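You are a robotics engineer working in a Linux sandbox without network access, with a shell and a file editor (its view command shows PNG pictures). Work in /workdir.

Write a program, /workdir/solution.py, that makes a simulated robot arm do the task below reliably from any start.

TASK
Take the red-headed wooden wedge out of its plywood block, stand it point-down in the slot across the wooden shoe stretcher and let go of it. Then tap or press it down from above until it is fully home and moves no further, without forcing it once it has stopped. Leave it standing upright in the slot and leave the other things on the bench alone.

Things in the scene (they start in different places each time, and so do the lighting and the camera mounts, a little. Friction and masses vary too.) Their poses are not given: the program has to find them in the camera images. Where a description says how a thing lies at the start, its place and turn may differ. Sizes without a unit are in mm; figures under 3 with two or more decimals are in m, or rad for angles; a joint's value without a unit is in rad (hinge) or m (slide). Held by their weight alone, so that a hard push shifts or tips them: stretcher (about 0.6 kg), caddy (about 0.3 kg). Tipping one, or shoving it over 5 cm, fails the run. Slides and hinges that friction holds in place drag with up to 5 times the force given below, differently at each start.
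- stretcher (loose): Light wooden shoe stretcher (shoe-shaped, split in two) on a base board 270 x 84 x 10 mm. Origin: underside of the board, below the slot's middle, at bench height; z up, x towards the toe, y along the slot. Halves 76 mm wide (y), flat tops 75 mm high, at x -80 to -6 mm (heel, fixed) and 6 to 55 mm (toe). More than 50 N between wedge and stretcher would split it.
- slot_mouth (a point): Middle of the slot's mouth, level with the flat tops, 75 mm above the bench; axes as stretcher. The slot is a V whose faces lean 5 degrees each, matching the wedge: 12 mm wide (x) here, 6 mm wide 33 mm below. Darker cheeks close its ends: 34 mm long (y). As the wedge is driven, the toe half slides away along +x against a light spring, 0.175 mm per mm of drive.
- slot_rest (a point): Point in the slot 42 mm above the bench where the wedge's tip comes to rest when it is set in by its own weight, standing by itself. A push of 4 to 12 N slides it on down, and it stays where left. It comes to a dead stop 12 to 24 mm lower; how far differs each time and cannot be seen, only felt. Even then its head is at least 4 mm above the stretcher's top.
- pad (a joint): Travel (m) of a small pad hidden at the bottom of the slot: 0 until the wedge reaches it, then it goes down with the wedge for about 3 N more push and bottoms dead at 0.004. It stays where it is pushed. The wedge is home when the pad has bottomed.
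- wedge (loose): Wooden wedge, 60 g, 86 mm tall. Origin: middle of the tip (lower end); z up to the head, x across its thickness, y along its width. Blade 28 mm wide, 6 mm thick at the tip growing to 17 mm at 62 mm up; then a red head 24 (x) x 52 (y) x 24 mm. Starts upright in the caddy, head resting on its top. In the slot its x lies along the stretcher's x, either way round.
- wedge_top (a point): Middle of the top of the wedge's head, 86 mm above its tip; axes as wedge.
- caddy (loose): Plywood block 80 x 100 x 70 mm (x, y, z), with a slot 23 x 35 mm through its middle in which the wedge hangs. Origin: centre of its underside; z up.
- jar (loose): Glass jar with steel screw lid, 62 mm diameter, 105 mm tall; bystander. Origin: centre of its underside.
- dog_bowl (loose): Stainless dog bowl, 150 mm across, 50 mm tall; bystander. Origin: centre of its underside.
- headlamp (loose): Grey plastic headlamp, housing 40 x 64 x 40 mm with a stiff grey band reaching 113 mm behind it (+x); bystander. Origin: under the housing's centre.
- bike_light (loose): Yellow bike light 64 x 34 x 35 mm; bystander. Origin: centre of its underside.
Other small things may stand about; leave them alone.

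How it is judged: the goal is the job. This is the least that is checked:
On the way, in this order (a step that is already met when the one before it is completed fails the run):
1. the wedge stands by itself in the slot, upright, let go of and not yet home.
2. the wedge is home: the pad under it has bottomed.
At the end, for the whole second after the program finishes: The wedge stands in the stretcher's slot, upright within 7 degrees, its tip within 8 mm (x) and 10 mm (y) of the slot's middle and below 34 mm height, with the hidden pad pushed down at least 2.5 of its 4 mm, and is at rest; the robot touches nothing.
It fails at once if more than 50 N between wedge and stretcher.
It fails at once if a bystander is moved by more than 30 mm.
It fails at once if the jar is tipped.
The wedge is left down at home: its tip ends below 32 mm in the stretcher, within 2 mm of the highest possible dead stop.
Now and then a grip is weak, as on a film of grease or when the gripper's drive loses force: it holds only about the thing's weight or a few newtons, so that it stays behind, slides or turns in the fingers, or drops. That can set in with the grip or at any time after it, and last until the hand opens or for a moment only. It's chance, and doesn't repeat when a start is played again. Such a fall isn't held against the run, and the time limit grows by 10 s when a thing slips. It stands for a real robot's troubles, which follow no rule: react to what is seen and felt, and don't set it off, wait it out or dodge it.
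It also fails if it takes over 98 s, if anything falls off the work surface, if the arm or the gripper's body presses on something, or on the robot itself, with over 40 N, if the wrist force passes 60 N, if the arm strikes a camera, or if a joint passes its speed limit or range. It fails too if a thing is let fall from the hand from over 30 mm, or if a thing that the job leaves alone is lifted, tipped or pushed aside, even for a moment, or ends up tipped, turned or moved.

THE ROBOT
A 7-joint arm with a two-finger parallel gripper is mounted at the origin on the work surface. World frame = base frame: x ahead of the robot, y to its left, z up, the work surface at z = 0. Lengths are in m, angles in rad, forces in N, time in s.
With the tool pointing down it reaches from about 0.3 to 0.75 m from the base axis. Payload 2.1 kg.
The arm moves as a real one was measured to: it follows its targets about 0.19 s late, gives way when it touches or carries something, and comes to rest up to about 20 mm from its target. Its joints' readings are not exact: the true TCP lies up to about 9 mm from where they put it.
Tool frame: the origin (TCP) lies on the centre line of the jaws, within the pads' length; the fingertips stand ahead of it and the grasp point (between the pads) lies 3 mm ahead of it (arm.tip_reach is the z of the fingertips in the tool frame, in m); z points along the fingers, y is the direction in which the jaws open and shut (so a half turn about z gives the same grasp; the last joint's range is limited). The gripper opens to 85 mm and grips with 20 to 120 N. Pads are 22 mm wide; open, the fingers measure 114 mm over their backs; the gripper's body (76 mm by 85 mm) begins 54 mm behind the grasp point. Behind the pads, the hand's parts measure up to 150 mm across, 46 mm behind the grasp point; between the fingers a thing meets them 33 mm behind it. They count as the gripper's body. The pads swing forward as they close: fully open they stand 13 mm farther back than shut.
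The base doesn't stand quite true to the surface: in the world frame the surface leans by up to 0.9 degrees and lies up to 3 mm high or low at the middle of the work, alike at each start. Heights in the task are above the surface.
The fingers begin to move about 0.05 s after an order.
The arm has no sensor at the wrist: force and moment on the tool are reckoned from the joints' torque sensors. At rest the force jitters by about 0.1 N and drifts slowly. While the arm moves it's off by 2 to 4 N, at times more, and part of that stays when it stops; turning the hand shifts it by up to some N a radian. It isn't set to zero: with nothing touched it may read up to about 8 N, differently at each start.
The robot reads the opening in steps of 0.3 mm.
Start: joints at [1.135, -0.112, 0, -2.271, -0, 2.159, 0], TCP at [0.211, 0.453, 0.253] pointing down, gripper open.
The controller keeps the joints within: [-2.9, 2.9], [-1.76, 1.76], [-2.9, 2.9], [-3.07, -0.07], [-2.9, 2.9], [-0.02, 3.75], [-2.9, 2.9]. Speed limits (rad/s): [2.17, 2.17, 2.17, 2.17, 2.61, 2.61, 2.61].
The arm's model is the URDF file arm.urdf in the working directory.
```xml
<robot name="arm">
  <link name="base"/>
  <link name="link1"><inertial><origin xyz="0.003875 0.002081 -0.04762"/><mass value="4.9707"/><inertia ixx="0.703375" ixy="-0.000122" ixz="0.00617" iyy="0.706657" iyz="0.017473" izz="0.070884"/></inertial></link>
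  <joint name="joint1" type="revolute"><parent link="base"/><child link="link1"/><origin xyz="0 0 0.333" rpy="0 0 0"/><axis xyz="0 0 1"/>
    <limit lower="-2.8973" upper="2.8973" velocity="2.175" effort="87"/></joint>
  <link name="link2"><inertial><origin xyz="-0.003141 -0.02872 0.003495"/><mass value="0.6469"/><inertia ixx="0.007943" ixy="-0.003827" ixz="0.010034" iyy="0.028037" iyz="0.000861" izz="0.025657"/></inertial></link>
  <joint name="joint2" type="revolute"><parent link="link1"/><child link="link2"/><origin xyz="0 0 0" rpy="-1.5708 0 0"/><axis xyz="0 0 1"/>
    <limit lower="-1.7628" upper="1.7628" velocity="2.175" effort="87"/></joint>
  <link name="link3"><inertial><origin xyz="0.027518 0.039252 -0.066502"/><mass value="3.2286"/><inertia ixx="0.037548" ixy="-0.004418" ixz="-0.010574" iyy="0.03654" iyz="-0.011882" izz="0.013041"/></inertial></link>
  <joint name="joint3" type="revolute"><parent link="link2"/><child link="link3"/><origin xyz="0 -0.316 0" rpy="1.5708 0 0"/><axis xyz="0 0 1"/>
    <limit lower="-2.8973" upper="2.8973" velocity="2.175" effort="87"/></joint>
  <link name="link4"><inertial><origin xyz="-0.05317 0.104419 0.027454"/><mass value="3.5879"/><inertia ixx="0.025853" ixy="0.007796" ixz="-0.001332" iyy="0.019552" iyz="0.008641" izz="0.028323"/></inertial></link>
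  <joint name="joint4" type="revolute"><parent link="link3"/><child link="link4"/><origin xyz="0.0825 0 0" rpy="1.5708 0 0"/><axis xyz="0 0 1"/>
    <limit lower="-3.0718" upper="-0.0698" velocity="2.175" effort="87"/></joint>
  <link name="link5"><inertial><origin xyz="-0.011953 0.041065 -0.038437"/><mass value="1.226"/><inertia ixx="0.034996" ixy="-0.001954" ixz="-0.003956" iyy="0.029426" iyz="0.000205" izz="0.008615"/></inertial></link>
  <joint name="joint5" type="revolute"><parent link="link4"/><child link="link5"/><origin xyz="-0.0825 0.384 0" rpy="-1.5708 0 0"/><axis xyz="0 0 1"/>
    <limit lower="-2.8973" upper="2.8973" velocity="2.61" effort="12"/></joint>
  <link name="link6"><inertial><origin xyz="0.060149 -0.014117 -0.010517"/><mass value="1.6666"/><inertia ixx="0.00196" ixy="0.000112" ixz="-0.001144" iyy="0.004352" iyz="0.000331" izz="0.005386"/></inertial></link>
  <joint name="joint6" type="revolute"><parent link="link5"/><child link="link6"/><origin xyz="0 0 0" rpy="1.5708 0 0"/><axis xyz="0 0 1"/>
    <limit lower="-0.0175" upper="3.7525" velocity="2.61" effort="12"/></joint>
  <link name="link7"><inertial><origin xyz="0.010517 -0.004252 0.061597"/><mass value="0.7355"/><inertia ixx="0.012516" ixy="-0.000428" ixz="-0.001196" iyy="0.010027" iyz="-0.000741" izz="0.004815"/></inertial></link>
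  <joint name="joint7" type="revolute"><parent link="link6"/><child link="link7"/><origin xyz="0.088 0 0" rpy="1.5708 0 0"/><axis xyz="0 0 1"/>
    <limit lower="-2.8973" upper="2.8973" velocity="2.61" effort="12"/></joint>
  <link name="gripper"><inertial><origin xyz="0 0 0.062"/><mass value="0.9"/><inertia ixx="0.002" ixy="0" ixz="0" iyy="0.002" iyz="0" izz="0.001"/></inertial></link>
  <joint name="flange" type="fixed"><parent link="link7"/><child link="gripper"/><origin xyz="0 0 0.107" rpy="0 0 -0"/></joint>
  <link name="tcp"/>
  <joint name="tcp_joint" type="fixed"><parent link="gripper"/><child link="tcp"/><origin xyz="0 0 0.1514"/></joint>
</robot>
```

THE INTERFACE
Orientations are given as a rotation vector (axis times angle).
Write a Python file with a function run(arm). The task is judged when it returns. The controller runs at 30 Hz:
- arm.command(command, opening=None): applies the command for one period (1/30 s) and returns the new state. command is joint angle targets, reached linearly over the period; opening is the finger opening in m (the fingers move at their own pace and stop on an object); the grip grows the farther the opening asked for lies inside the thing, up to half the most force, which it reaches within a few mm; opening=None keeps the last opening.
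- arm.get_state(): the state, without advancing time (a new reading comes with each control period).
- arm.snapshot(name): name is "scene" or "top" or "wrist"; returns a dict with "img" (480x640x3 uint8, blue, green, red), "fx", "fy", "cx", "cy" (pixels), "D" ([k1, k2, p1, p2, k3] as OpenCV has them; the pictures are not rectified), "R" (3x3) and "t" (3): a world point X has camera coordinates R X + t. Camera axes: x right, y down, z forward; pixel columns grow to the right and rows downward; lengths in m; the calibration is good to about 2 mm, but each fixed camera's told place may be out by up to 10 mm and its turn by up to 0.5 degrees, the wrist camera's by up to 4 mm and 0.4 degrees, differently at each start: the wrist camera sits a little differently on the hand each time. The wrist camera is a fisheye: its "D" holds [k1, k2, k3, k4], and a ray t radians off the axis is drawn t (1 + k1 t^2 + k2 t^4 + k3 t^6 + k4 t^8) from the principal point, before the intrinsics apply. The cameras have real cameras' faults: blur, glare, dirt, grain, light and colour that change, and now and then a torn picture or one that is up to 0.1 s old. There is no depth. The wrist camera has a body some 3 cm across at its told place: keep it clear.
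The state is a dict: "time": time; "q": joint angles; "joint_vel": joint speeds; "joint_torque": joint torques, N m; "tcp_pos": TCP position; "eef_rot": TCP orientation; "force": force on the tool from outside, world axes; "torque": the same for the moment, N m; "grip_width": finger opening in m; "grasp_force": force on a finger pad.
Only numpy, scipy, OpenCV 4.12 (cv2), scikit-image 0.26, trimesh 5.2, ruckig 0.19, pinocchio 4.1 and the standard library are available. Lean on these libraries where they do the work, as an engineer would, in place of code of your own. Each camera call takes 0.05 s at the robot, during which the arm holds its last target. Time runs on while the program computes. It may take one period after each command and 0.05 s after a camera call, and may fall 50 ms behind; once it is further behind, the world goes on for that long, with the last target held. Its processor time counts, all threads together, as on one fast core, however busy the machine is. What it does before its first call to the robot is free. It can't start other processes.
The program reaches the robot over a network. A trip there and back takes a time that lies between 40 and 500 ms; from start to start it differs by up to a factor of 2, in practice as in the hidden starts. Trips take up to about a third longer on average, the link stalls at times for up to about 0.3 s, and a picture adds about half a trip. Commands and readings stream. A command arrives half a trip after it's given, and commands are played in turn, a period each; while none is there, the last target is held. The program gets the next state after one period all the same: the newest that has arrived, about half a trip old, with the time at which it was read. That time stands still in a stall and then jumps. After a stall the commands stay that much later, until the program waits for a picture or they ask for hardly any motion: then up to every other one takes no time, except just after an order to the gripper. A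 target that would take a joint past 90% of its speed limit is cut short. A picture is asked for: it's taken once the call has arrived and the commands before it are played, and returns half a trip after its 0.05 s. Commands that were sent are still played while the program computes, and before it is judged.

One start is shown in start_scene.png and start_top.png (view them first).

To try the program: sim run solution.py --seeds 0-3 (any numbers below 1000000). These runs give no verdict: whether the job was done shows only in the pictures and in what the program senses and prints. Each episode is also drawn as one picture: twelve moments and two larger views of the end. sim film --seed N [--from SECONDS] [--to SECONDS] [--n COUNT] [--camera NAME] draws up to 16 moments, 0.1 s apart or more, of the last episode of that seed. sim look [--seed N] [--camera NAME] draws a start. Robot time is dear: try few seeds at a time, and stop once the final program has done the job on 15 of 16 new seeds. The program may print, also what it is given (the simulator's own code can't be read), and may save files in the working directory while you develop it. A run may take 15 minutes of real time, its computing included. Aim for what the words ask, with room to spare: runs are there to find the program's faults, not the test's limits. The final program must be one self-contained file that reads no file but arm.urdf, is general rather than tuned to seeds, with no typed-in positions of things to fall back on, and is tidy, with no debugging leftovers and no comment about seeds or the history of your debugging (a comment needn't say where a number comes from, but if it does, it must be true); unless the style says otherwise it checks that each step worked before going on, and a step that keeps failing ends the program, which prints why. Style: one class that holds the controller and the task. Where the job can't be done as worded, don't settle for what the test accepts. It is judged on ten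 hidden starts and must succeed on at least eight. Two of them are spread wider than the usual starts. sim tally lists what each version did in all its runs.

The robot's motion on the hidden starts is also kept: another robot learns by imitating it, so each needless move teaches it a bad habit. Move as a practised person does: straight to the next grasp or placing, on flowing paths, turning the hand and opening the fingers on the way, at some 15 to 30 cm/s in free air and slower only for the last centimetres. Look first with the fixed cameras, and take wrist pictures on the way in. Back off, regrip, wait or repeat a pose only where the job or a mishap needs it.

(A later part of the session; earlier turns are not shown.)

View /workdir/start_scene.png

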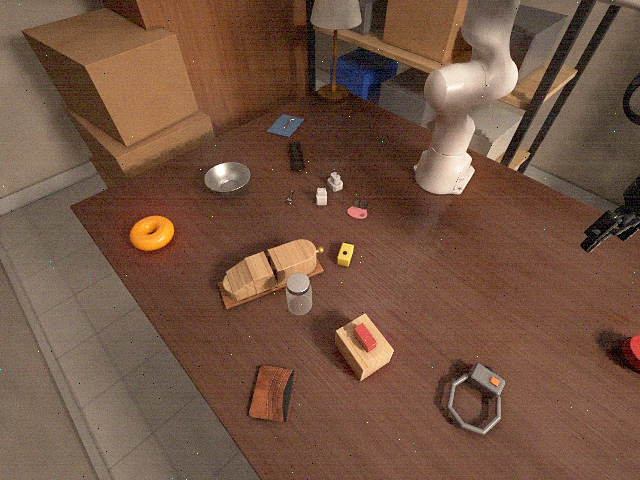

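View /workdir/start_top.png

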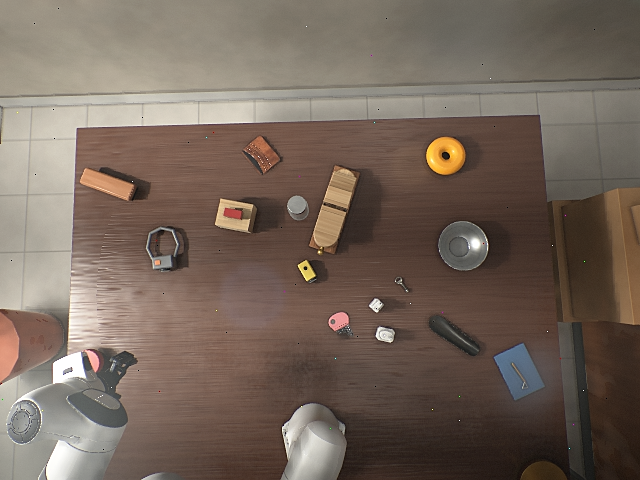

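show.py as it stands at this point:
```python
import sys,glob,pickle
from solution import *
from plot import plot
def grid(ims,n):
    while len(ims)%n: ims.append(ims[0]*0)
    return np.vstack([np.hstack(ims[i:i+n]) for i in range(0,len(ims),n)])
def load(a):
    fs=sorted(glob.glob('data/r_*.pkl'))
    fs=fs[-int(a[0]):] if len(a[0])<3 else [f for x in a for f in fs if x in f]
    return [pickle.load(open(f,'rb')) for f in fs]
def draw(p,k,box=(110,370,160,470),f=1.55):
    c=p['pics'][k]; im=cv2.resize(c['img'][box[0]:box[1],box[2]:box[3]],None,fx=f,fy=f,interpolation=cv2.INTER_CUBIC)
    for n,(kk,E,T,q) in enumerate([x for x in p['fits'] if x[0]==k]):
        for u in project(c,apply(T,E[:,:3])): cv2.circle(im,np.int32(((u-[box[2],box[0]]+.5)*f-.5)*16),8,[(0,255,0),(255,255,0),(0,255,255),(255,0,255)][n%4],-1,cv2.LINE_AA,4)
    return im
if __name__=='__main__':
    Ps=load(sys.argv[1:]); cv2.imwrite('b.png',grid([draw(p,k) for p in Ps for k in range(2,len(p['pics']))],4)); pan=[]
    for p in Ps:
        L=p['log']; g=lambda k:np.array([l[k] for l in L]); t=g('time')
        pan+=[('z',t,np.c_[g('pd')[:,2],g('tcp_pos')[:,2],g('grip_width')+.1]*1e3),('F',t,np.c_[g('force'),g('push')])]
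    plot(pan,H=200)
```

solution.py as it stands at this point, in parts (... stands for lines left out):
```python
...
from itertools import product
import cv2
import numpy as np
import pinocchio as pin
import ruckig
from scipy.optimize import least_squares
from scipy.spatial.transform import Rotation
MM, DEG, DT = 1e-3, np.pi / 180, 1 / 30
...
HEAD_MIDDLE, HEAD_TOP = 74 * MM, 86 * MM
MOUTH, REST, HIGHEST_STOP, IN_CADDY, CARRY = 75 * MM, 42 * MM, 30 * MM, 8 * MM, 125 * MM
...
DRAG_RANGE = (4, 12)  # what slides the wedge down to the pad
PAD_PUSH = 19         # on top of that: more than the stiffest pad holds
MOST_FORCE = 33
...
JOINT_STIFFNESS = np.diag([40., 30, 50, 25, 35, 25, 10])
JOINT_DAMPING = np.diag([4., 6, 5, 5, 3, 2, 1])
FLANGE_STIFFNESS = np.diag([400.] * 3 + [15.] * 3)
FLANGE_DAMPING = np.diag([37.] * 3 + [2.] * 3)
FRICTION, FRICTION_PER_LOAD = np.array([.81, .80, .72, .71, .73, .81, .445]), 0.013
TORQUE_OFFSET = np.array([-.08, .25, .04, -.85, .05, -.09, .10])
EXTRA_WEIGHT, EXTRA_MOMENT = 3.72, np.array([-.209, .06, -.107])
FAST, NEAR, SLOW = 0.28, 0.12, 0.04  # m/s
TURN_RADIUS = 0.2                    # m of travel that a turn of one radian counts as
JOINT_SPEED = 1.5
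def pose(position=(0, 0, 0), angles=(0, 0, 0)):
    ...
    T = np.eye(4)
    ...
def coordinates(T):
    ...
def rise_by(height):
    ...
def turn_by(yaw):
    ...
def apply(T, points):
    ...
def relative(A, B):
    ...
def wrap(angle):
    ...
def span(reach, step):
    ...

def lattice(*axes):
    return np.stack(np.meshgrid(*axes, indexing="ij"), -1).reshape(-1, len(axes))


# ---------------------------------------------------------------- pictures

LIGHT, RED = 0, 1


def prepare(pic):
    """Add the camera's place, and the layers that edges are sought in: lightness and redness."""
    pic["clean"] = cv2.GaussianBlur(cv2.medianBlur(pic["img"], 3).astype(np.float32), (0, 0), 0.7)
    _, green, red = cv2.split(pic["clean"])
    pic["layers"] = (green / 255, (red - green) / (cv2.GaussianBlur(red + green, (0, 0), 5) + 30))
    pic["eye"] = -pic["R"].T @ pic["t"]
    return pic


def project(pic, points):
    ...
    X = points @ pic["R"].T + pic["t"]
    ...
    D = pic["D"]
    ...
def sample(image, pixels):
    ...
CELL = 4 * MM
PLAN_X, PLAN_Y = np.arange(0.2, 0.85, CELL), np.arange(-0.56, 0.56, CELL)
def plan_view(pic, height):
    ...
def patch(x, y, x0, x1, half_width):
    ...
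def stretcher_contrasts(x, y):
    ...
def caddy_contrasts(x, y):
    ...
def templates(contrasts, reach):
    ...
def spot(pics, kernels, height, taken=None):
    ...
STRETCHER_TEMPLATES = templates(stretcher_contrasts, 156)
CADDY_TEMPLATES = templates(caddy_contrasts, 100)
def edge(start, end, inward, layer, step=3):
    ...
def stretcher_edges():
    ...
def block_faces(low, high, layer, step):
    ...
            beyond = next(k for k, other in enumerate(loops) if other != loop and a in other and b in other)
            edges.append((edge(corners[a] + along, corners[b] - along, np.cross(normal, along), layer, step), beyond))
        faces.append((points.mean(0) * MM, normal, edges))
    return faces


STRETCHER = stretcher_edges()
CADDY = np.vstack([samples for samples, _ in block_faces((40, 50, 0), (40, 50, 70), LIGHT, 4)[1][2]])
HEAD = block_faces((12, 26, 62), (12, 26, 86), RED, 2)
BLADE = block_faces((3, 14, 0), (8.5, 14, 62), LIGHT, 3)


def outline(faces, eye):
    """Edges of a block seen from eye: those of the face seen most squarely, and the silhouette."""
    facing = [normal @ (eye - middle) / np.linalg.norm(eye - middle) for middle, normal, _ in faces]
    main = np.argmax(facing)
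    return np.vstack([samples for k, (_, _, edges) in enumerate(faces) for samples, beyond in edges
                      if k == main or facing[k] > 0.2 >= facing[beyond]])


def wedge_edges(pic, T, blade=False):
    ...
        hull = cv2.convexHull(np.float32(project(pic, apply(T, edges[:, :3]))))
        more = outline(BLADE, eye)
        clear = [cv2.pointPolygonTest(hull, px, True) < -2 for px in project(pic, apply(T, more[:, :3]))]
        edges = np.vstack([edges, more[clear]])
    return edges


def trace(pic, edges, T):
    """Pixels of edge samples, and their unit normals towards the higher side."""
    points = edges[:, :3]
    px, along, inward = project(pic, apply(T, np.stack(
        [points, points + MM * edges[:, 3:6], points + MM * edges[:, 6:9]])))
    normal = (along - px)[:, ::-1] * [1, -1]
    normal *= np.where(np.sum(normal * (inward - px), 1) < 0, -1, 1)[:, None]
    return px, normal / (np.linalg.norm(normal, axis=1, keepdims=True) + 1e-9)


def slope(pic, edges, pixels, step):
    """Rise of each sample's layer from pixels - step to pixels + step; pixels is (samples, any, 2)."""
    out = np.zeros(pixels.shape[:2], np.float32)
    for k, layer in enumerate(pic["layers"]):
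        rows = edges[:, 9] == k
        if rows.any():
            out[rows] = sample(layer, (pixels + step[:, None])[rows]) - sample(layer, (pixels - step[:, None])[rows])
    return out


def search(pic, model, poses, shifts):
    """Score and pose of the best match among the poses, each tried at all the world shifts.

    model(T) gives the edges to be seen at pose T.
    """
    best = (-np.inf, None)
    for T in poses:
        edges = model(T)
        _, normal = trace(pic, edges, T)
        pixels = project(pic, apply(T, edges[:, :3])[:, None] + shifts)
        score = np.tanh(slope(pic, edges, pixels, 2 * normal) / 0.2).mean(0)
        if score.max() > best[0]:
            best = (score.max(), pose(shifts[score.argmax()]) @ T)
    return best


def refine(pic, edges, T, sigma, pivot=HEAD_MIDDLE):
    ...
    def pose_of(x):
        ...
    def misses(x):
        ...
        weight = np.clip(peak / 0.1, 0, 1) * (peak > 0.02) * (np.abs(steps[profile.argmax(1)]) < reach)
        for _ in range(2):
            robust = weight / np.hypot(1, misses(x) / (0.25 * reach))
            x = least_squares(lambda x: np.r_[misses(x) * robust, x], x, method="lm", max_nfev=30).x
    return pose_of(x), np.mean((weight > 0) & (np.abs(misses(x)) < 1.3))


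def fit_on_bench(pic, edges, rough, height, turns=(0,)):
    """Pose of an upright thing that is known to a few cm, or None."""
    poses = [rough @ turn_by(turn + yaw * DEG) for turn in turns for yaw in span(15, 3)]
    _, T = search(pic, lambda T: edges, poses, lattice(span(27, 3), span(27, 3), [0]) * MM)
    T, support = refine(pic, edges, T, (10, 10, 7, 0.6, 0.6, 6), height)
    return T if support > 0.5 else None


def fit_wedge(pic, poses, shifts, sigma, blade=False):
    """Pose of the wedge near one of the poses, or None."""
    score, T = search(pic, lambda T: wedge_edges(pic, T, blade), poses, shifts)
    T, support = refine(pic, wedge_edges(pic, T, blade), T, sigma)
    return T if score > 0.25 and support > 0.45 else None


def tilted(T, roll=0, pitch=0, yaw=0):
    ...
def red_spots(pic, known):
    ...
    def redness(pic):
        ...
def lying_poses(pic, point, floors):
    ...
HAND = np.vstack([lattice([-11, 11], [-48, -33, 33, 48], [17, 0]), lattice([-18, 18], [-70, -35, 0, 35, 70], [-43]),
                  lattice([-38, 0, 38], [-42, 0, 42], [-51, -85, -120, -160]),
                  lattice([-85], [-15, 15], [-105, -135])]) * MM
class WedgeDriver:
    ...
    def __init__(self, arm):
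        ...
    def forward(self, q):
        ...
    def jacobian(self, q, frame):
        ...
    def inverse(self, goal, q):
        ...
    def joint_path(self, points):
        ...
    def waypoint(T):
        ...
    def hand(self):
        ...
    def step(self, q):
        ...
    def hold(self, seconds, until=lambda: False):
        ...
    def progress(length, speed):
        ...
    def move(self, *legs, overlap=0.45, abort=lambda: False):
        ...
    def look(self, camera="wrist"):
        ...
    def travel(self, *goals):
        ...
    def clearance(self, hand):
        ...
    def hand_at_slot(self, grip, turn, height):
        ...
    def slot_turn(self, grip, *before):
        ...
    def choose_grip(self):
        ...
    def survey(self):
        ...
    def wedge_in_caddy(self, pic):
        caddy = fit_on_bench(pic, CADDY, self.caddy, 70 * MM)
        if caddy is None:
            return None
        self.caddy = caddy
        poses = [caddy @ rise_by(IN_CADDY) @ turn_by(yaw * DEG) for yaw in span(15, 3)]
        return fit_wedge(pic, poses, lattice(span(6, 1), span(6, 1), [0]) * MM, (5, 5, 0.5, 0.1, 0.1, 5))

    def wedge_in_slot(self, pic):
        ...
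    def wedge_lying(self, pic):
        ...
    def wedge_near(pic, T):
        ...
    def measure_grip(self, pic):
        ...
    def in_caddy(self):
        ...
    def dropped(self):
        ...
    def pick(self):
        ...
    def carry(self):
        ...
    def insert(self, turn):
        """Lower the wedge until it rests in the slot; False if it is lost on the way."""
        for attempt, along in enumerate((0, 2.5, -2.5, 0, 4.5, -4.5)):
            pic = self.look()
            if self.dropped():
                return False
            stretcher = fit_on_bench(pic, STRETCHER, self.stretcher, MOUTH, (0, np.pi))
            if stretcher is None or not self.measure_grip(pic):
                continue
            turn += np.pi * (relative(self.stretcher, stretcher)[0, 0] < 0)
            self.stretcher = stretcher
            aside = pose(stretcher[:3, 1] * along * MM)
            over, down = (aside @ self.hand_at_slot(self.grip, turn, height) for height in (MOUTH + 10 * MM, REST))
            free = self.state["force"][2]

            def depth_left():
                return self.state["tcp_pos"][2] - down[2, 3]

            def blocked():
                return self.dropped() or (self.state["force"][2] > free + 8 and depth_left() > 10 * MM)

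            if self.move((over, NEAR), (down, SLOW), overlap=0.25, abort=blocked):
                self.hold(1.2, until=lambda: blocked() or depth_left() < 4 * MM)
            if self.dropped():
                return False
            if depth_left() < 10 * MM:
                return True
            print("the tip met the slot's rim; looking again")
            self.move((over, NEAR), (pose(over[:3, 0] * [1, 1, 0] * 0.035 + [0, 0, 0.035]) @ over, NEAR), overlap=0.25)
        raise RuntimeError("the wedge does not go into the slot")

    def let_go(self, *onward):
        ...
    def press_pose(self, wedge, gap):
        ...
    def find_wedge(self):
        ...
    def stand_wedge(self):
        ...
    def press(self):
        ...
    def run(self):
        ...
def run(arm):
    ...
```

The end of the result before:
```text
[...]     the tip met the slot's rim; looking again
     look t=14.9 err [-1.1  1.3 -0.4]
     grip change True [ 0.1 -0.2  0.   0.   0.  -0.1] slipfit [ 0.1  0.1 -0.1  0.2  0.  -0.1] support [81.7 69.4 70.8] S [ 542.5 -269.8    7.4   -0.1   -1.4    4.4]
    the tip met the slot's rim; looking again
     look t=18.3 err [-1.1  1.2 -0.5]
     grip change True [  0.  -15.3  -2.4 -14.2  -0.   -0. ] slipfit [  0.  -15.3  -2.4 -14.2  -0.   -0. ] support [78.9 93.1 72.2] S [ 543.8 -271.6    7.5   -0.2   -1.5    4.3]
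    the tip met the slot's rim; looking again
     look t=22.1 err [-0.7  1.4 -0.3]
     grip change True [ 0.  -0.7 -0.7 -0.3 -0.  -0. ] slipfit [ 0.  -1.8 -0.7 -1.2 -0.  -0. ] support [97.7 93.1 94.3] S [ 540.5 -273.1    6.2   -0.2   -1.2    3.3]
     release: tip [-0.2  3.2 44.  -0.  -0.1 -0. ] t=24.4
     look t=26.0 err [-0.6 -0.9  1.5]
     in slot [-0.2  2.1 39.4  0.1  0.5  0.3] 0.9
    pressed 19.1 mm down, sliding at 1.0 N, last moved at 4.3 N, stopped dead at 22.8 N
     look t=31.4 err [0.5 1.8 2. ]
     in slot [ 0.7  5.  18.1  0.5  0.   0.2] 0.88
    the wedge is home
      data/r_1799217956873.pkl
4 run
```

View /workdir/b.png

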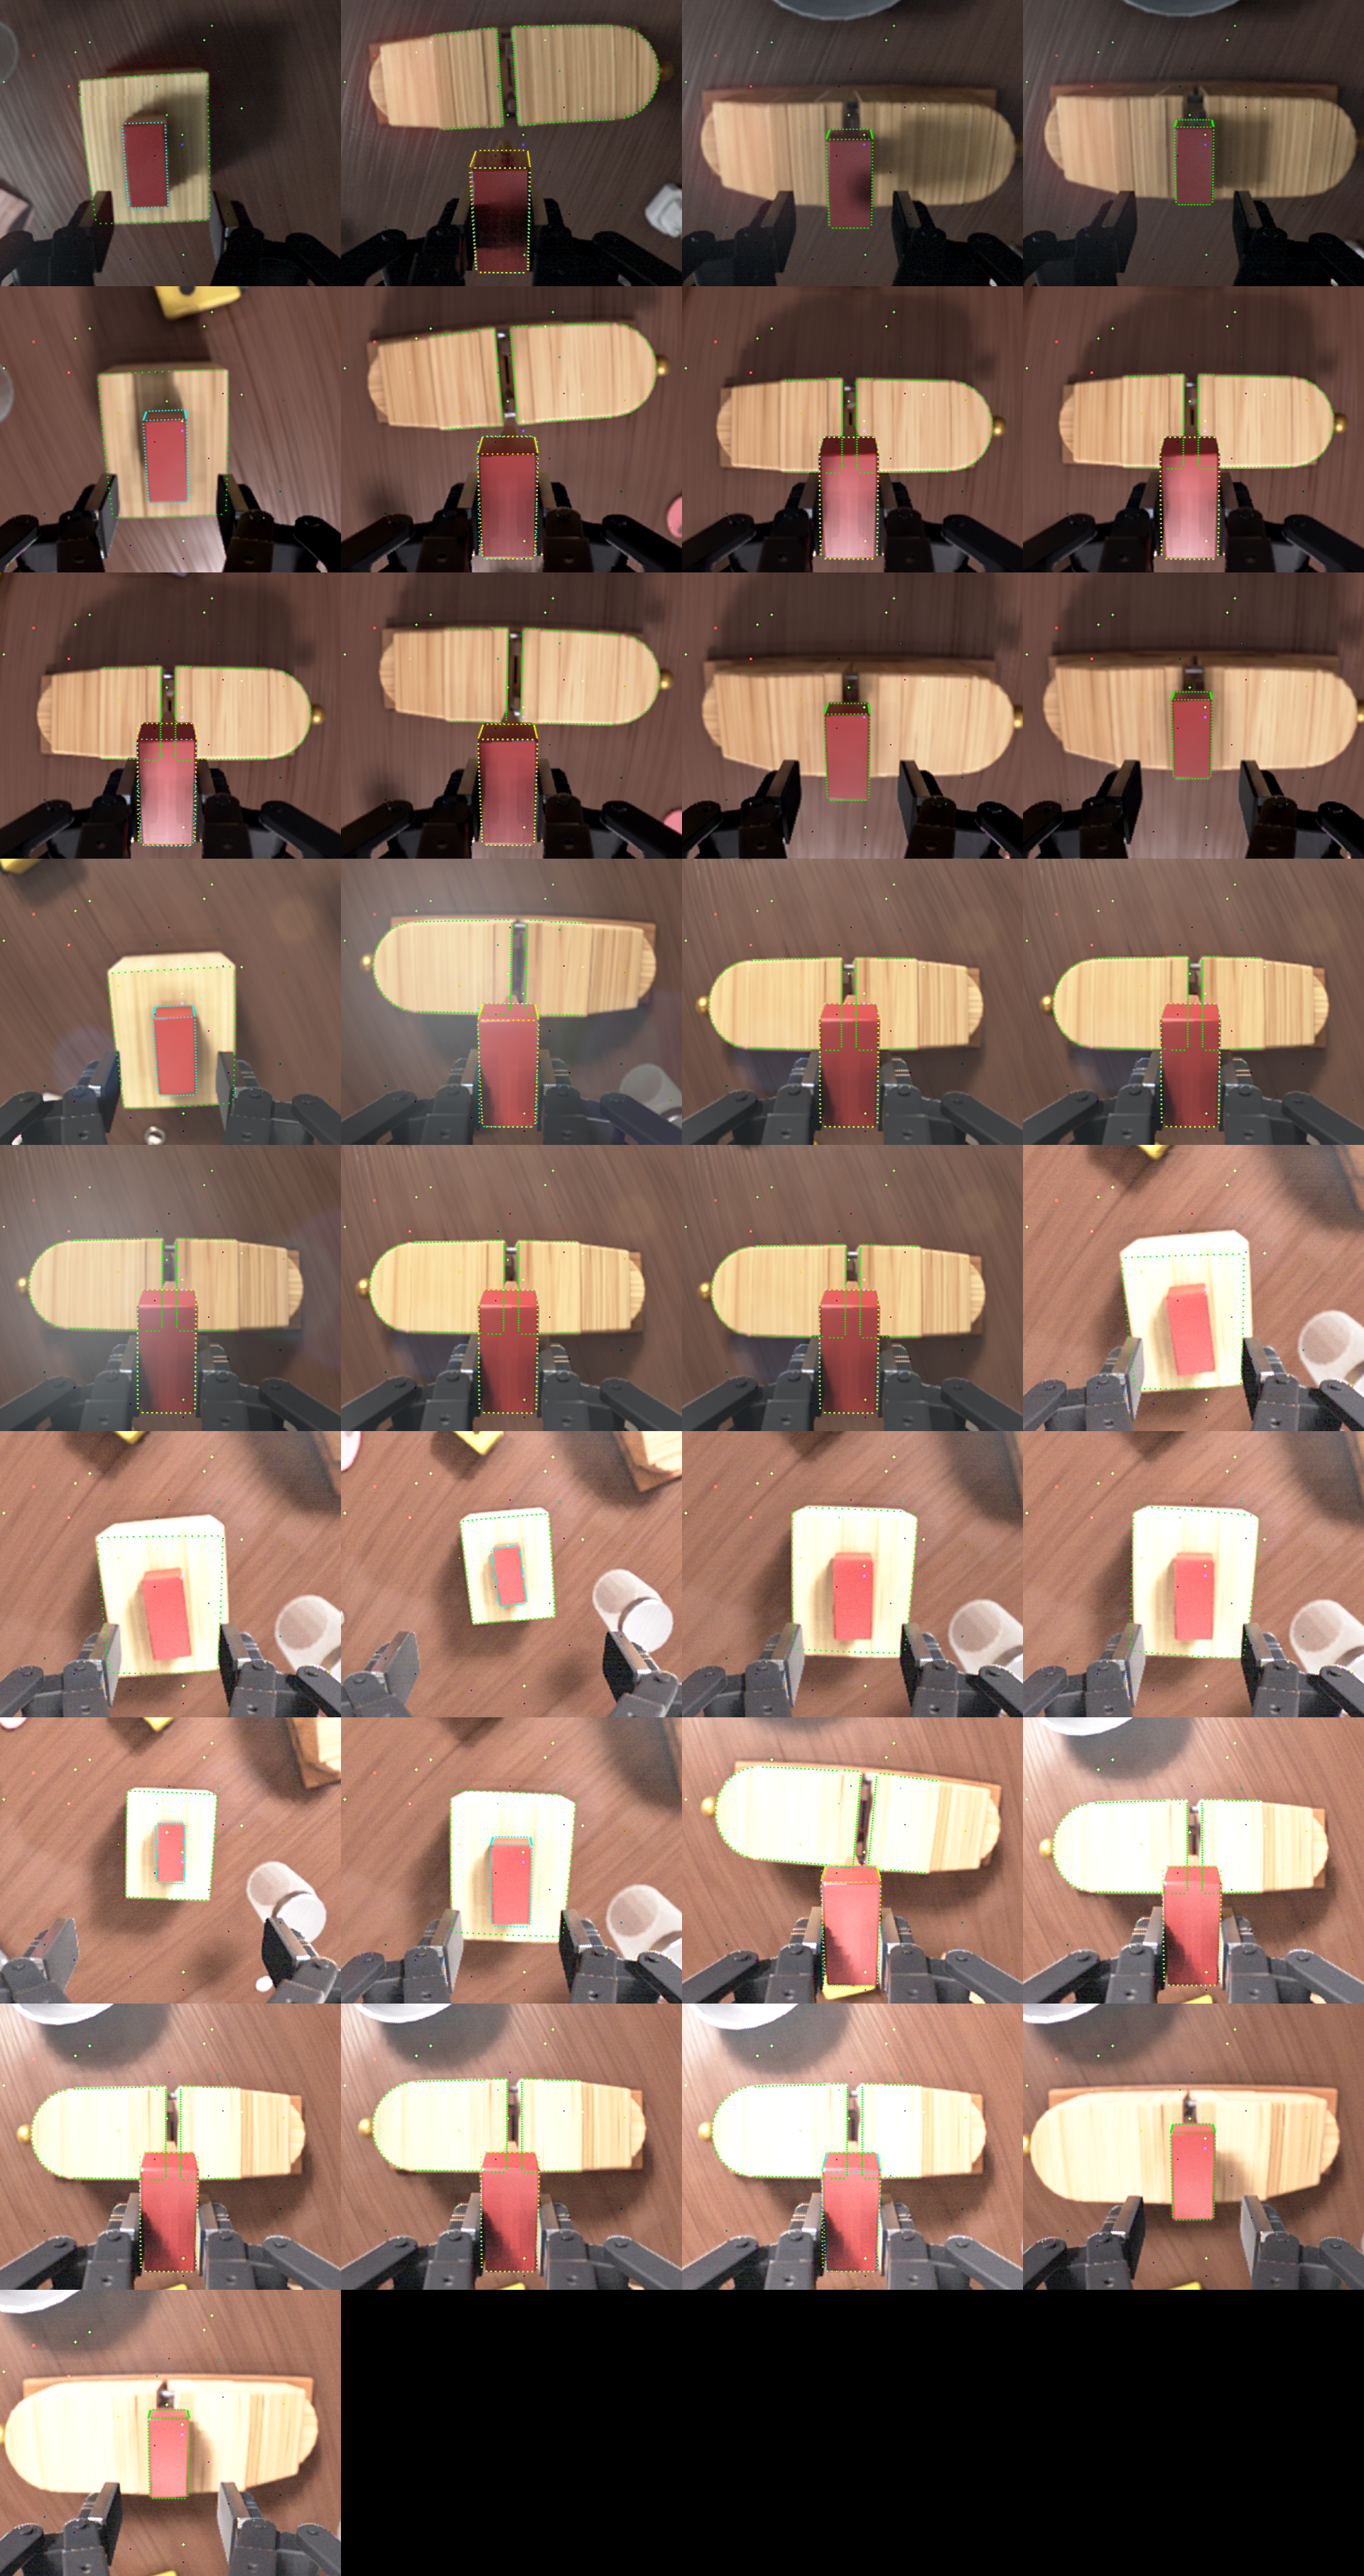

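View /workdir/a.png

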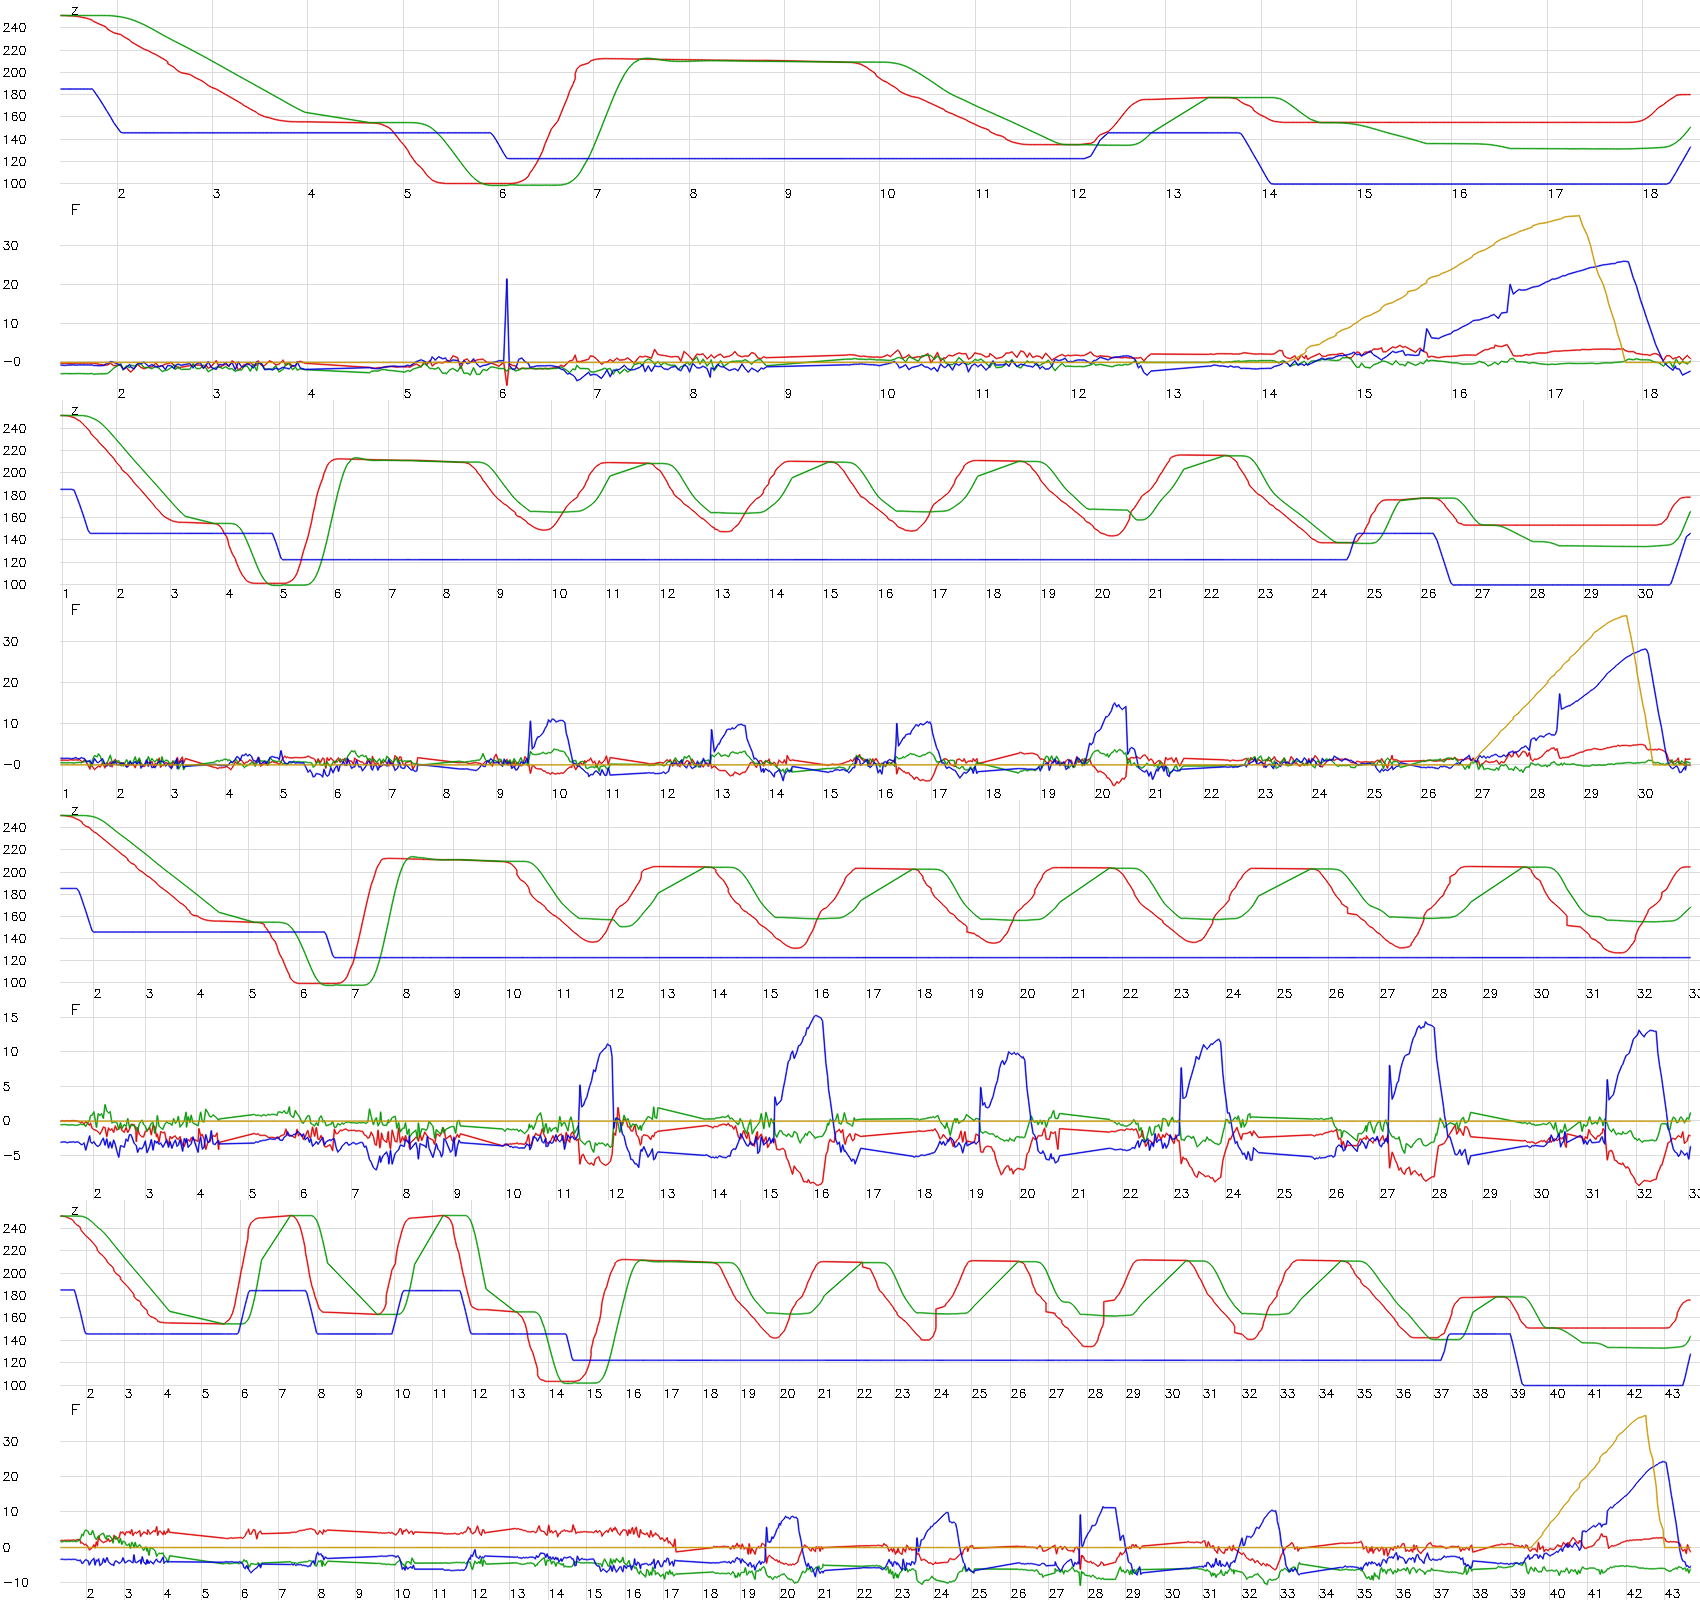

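```bash
cd /workdir; python - <<'E'
s=open('solution.py').read()
def rep(a,b):
    global s
    assert s.count(a)==1,a
    s=s.replace(a,b)
def between(a,b,new):
    global s
    i=s.index(a); j=s.index(b,i); s=s[:i]+new+s[j:]
rep("LIGHT, RED = 0, 1","LIGHT, RED, ANY_COLOUR = 0, 1, 2")
rep('''the layers that edges are sought in: lightness and redness."""''','''the layers that edges are sought in."""''')
rep('''    pic["layers"] = (green / 255, (red - green) / (cv2.GaussianBlur(red + green, (0, 0), 5) + 30))
''','''    level = cv2.GaussianBlur(red + green, (0, 0), 5) + 30
    pic["layers"] = (green / 255, (red - green) / level, pic["clean"] / level[..., None])
''')
rep('''            out[rows] = sample(layer, (pixels + step[:, None])[rows]) - sample(layer, (pixels - step[:, None])[rows])
''','''            rise = sample(layer, (pixels + step[:, None])[rows]) - sample(layer, (pixels - step[:, None])[rows])
            out[rows] = np.linalg.norm(rise, axis=2) if k == ANY_COLOUR else rise
''')
rep('''CADDY = np.vstack([samples for samples, _ in block_faces((40, 50, 0), (40, 50, 70), LIGHT, 4)[1][2]])''','''CADDY = block_faces((40, 50, 0), (40, 50, 70), LIGHT, 4)''')
between("def outline(","def trace(",'''def outline(faces, pic, T):
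    """Silhouette and creases of a block at pose T, without the edges of faces seen almost edge-on."""
    eye = apply(np.linalg.inv(T), pic["eye"])
    facing = [normal @ (eye - middle) / np.linalg.norm(eye - middle) for middle, normal, _ in faces]
    parts = []
    for k, (_, _, edges) in enumerate(faces):
        for samples, beyond in edges:
            if facing[k] > 0.12 and facing[beyond] < 0.03:
                parts.append(samples)
            elif facing[k] > facing[beyond] > 0.12:
                parts.append(np.c_[samples[:, :9], np.full(len(samples), ANY_COLOUR)])
    return np.vstack(parts)


def wedge_edges(pic, T, blade=False):
    """Edges of the wedge's head at pose T, and if asked those of the blade that the head does not hide."""
    edges = outline(HEAD, pic, T)
    if blade:
        hull = cv2.convexHull(np.float32(project(pic, apply(T, edges[:, :3]))))
        more = outline(BLADE, pic, T)
        clear = [cv2.pointPolygonTest(hull, px, True) < -2 for px in project(pic, apply(T, more[:, :3]))]
        edges = np.vstack([edges, more[clear]])
    return edges


''')
rep("score = np.tanh(slope(pic, edges, pixels, 2 * normal) / 0.2).mean(0)","score = np.tanh(slope(pic, edges, pixels, 1.5 * normal) / 0.15).sum(0) / np.sqrt(100 * len(edges))")
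between("def fit_on_bench(","def fit_wedge(",'''def fit_on_bench(pic, model, rough, height, turns=(0,)):
    """Pose of an upright thing that is known to a few cm, or None."""
    poses = [pose(rough[:3, 3], (0, 0, coordinates(rough)[5] + turn + yaw * DEG))
             for turn in turns for yaw in span(15, 3)]
    _, T = search(pic, model, poses, lattice(span(26, 2), span(26, 2), [0]) * MM)
    _, T = search(pic, model, [T], lattice(span(4, 1), span(4, 1), span(12, 3)) * MM)
    T, support = refine(pic, model(T), T, (10, 10, 7, 0.6, 0.6, 6), height)
    return T if support > 0.5 else None


''')
rep("fit_on_bench(pic, CADDY, self.caddy","fit_on_bench(pic, lambda T: outline(CADDY, pic, T), self.caddy")
rep("fit_on_bench(pic, STRETCHER,","fit_on_bench(pic, lambda T: STRETCHER,")
open('solution.py','w').write(s)
E
cat > t4.py <<'E'
from show import *
import solution as S
np.set_printoptions(precision=1,suppress=True,linewidth=200)
d6=lambda T:None if T is None else coordinates(T)/np.repeat([MM,DEG],3)
F=[];_r=S.refine
def rf(pic,e,T,*a):
    r=_r(pic,e,T,*a); F.append((0,e,*r)); return r
S.refine=rf
def mk(c):
    d=WedgeDriver.__new__(WedgeDriver); d.__dict__.update({k:c[k] for k in('grip','width','stretcher','caddy','wedge','state')})
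    d.model=pin.buildModelFromUrdf('arm.urdf'); d.data=d.model.createData(); d.tcp=d.model.getFrameId('tcp'); d.q=c['state']['q']; return d
if __name__=='__main__':
  ims=[]
  for p in load(sys.argv[1:]):
    g=None;n=0; print('--')
    for c in p['pics'][2:]:
        d=mk(c); pic=prepare(dict(c)); F.clear(); w=c['state']['grip_width']
        if w<.03:
            g=c['grip'] if g is None else g; n+=1
            if n>2: continue
            held=d.hand@g; across,along,down=d.hand[:3,1],d.hand[:3,0],d.hand[:3,2]
            m=lambda T:wedge_edges(pic,T)
            s0,T0=search(pic,m,[held],lattice(span(6,.5),span(1,.5),[0])*MM@[across,along,down])
            s1,T1=search(pic,m,[tilted(held,a) for a in span(30,3)],lattice(span(5,1),span(9,1),np.arange(-6,19,2))*MM@[across,along,down])
            T2,q=S.refine(pic,m(T0),T0,(4,5,5,5,.3,.3)); H=rise_by(HEAD_MIDDLE)
            print('held %.2f %.2f'%(s0,s1),d6(relative(held@H,T1@H)),'free',d6(relative(held@H,T2@H)),round(q,2),'sgn',np.sign(held[:3,1]@along))
        elif g is None: print('caddy',d6(d.wedge_in_caddy(pic)),[round(f[3],2) for f in F])
        else: r=d.wedge_in_slot(pic); print('slot',None if r is None else d6(relative(d.stretcher,r)),round(F[-1][3],2))
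        ims.append(draw(dict(pics=[c],fits=F),0,(140,370,220,410),1.68))
  cv2.imwrite('b.png',grid(ims,6))
E
python t4.py 4
cat > t5.py <<'E'
from t4 import *
np.set_printoptions(precision=2)
A=[];B=[]
for p in load(sys.argv[1:]):
    L=p['log']; q=np.array([l['qd'] for l in L]); t=np.array([l['time'] for l in L]); sl=np.zeros(7); SL=[sl]
    for a,b in zip(q,q[1:]): sl=np.clip(sl+(b-a)/5e-4,-1,1); SL.append(sl)
    last=-1
    for c in p['pics'][2:]:
        i=np.searchsorted(t,c['state']['time']-.01)-1
        if i==last: continue
        last=i; d=mk(c); J=d.jacobian(q[i],d.model.getFrameId('gripper')); ex=(JOINT_STIFFNESS+J.T@FLANGE_STIFFNESS@J)@(c['state']['q']-q[i])
        if c['state']['grip_width']<.03: ex=ex+J[2]*.59
        A.append(SL[i]);B.append(ex)
A=np.array(A);B=np.array(B)
for j in range(7):
    print(j+1,[(round(np.mean(B[m,j]),2),round(np.std(B[m,j]),2),int(m.sum())) for m in (A[:,j]>.9,A[:,j]<-.9) if m.any()])
E
python t5.py 4 | sed 's/np.float64//g'
```

View /workdir/b.png

```text
--
caddy [646.1 113.2  12.5  -0.1  -0.2 -18.6] [np.float64(0.88), np.float64(0.79)]
held 0.65 0.69 [ 3.  3. -4.  0.  0.  0.] free [ 2.7  1.9 -2.5 -1.1 -0.   0.1] 0.95 sgn 1.0
slot [-0.5  0.7 40.5 -0.2  0.   0.2] 0.9
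slot [-0.6  5.8 13.1 -0.   0.1  0.1] 0.83
--
caddy [535.  119.5  13.   -0.2  -0.  -18.1] [np.float64(0.81), np.float64(0.88)]
held 0.69 0.66 [-1.  2. -2.  0.  0.  0.] free [-0.5  1.4 -1.8 -0.4 -0.  -0. ] 0.94 sgn 1.0
held 0.66 0.64 [0. 1. 0. 0. 0. 0.] free [ 0.3  1.  -1.3  0.2  0.  -0. ] 0.95 sgn 1.0
slot [ 0.1  1.9 39.  -0.4  0.3  0.3] 0.9
slot [ 0.9  5.  17.3  0.  -0.1  0.2] 0.85
--
caddy [ 517.8 -177.5   13.1   -0.4   -0.2  -27.2] [np.float64(0.81), np.float64(0.89)]
held 0.65 0.68 [ 0. -1. -2.  0.  0.  0.] free [ 0.1 -0.3 -1.2  1.2 -0.  -0.2] 0.96 sgn -1.0
held 0.74 0.77 [ 1. -0. -2. -0.  0.  0.] free [ 1.2  0.3 -1.7  0.8 -0.1 -0.2] 0.96 sgn -1.0
--
caddy [565.2 -68.5  14.6   0.2   0.   47.2] [np.float64(0.51), np.float64(0.76)]
caddy None [np.float64(0.49)]
caddy [564.1 -68.9  18.7  -0.1   0.   46.7] [np.float64(1.0), np.float64(0.78)]
caddy [564.7 -68.   14.7  -0.1   0.   47. ] [np.float64(0.84), np.float64(0.81)]
caddy [564.6 -68.   15.3  -0.1  -0.   47. ] [np.float64(0.85), np.float64(0.79)]
caddy [564.1 -68.6  18.6  -0.1   0.   46.3] [np.float64(1.0), np.float64(0.71)]
caddy [564.7 -68.   15.3  -0.1   0.   46.8] [np.float64(0.85), np.float64(0.77)]
held 0.64 0.74 [ 1. -1. -4. -0.  0.  0.] free [ 1.1 -1.2 -4.1 -0.5  0.   0.1] 0.91 sgn -1.0
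held 0.62 0.78 [ 2. -1. -6. -3.  0.  0.] free [ 2.  -0.9 -6.1 -1.2 -0.  -0. ] 0.94 sgn -1.0
slot [ 0.6  2.  34.7 -0.1  0.6  0. ] 0.88
slot [ 0.9  2.2 17.7  0.4  0.6 -0.2] 0.81
1 [((0.16), (0.13), 9), ((-0.3), (0.12), 19)]
2 [((0.31), (0.15), 10), ((-0.37), (0.16), 20)]
3 [((0.14), (0.26), 4), ((-0.35), (0.05), 4)]
4 [((0.12), (0.17), 15), ((-0.1), (0.1), 16)]
5 [((0.04), (0.03), 11), ((-0.06), (0.03), 14)]
6 [((0.01), (0.02), 4), ((-0.04), (0.03), 25)]
7 [((-0.0), (0.01), 12), ((0.01), (0.01), 18)]
```

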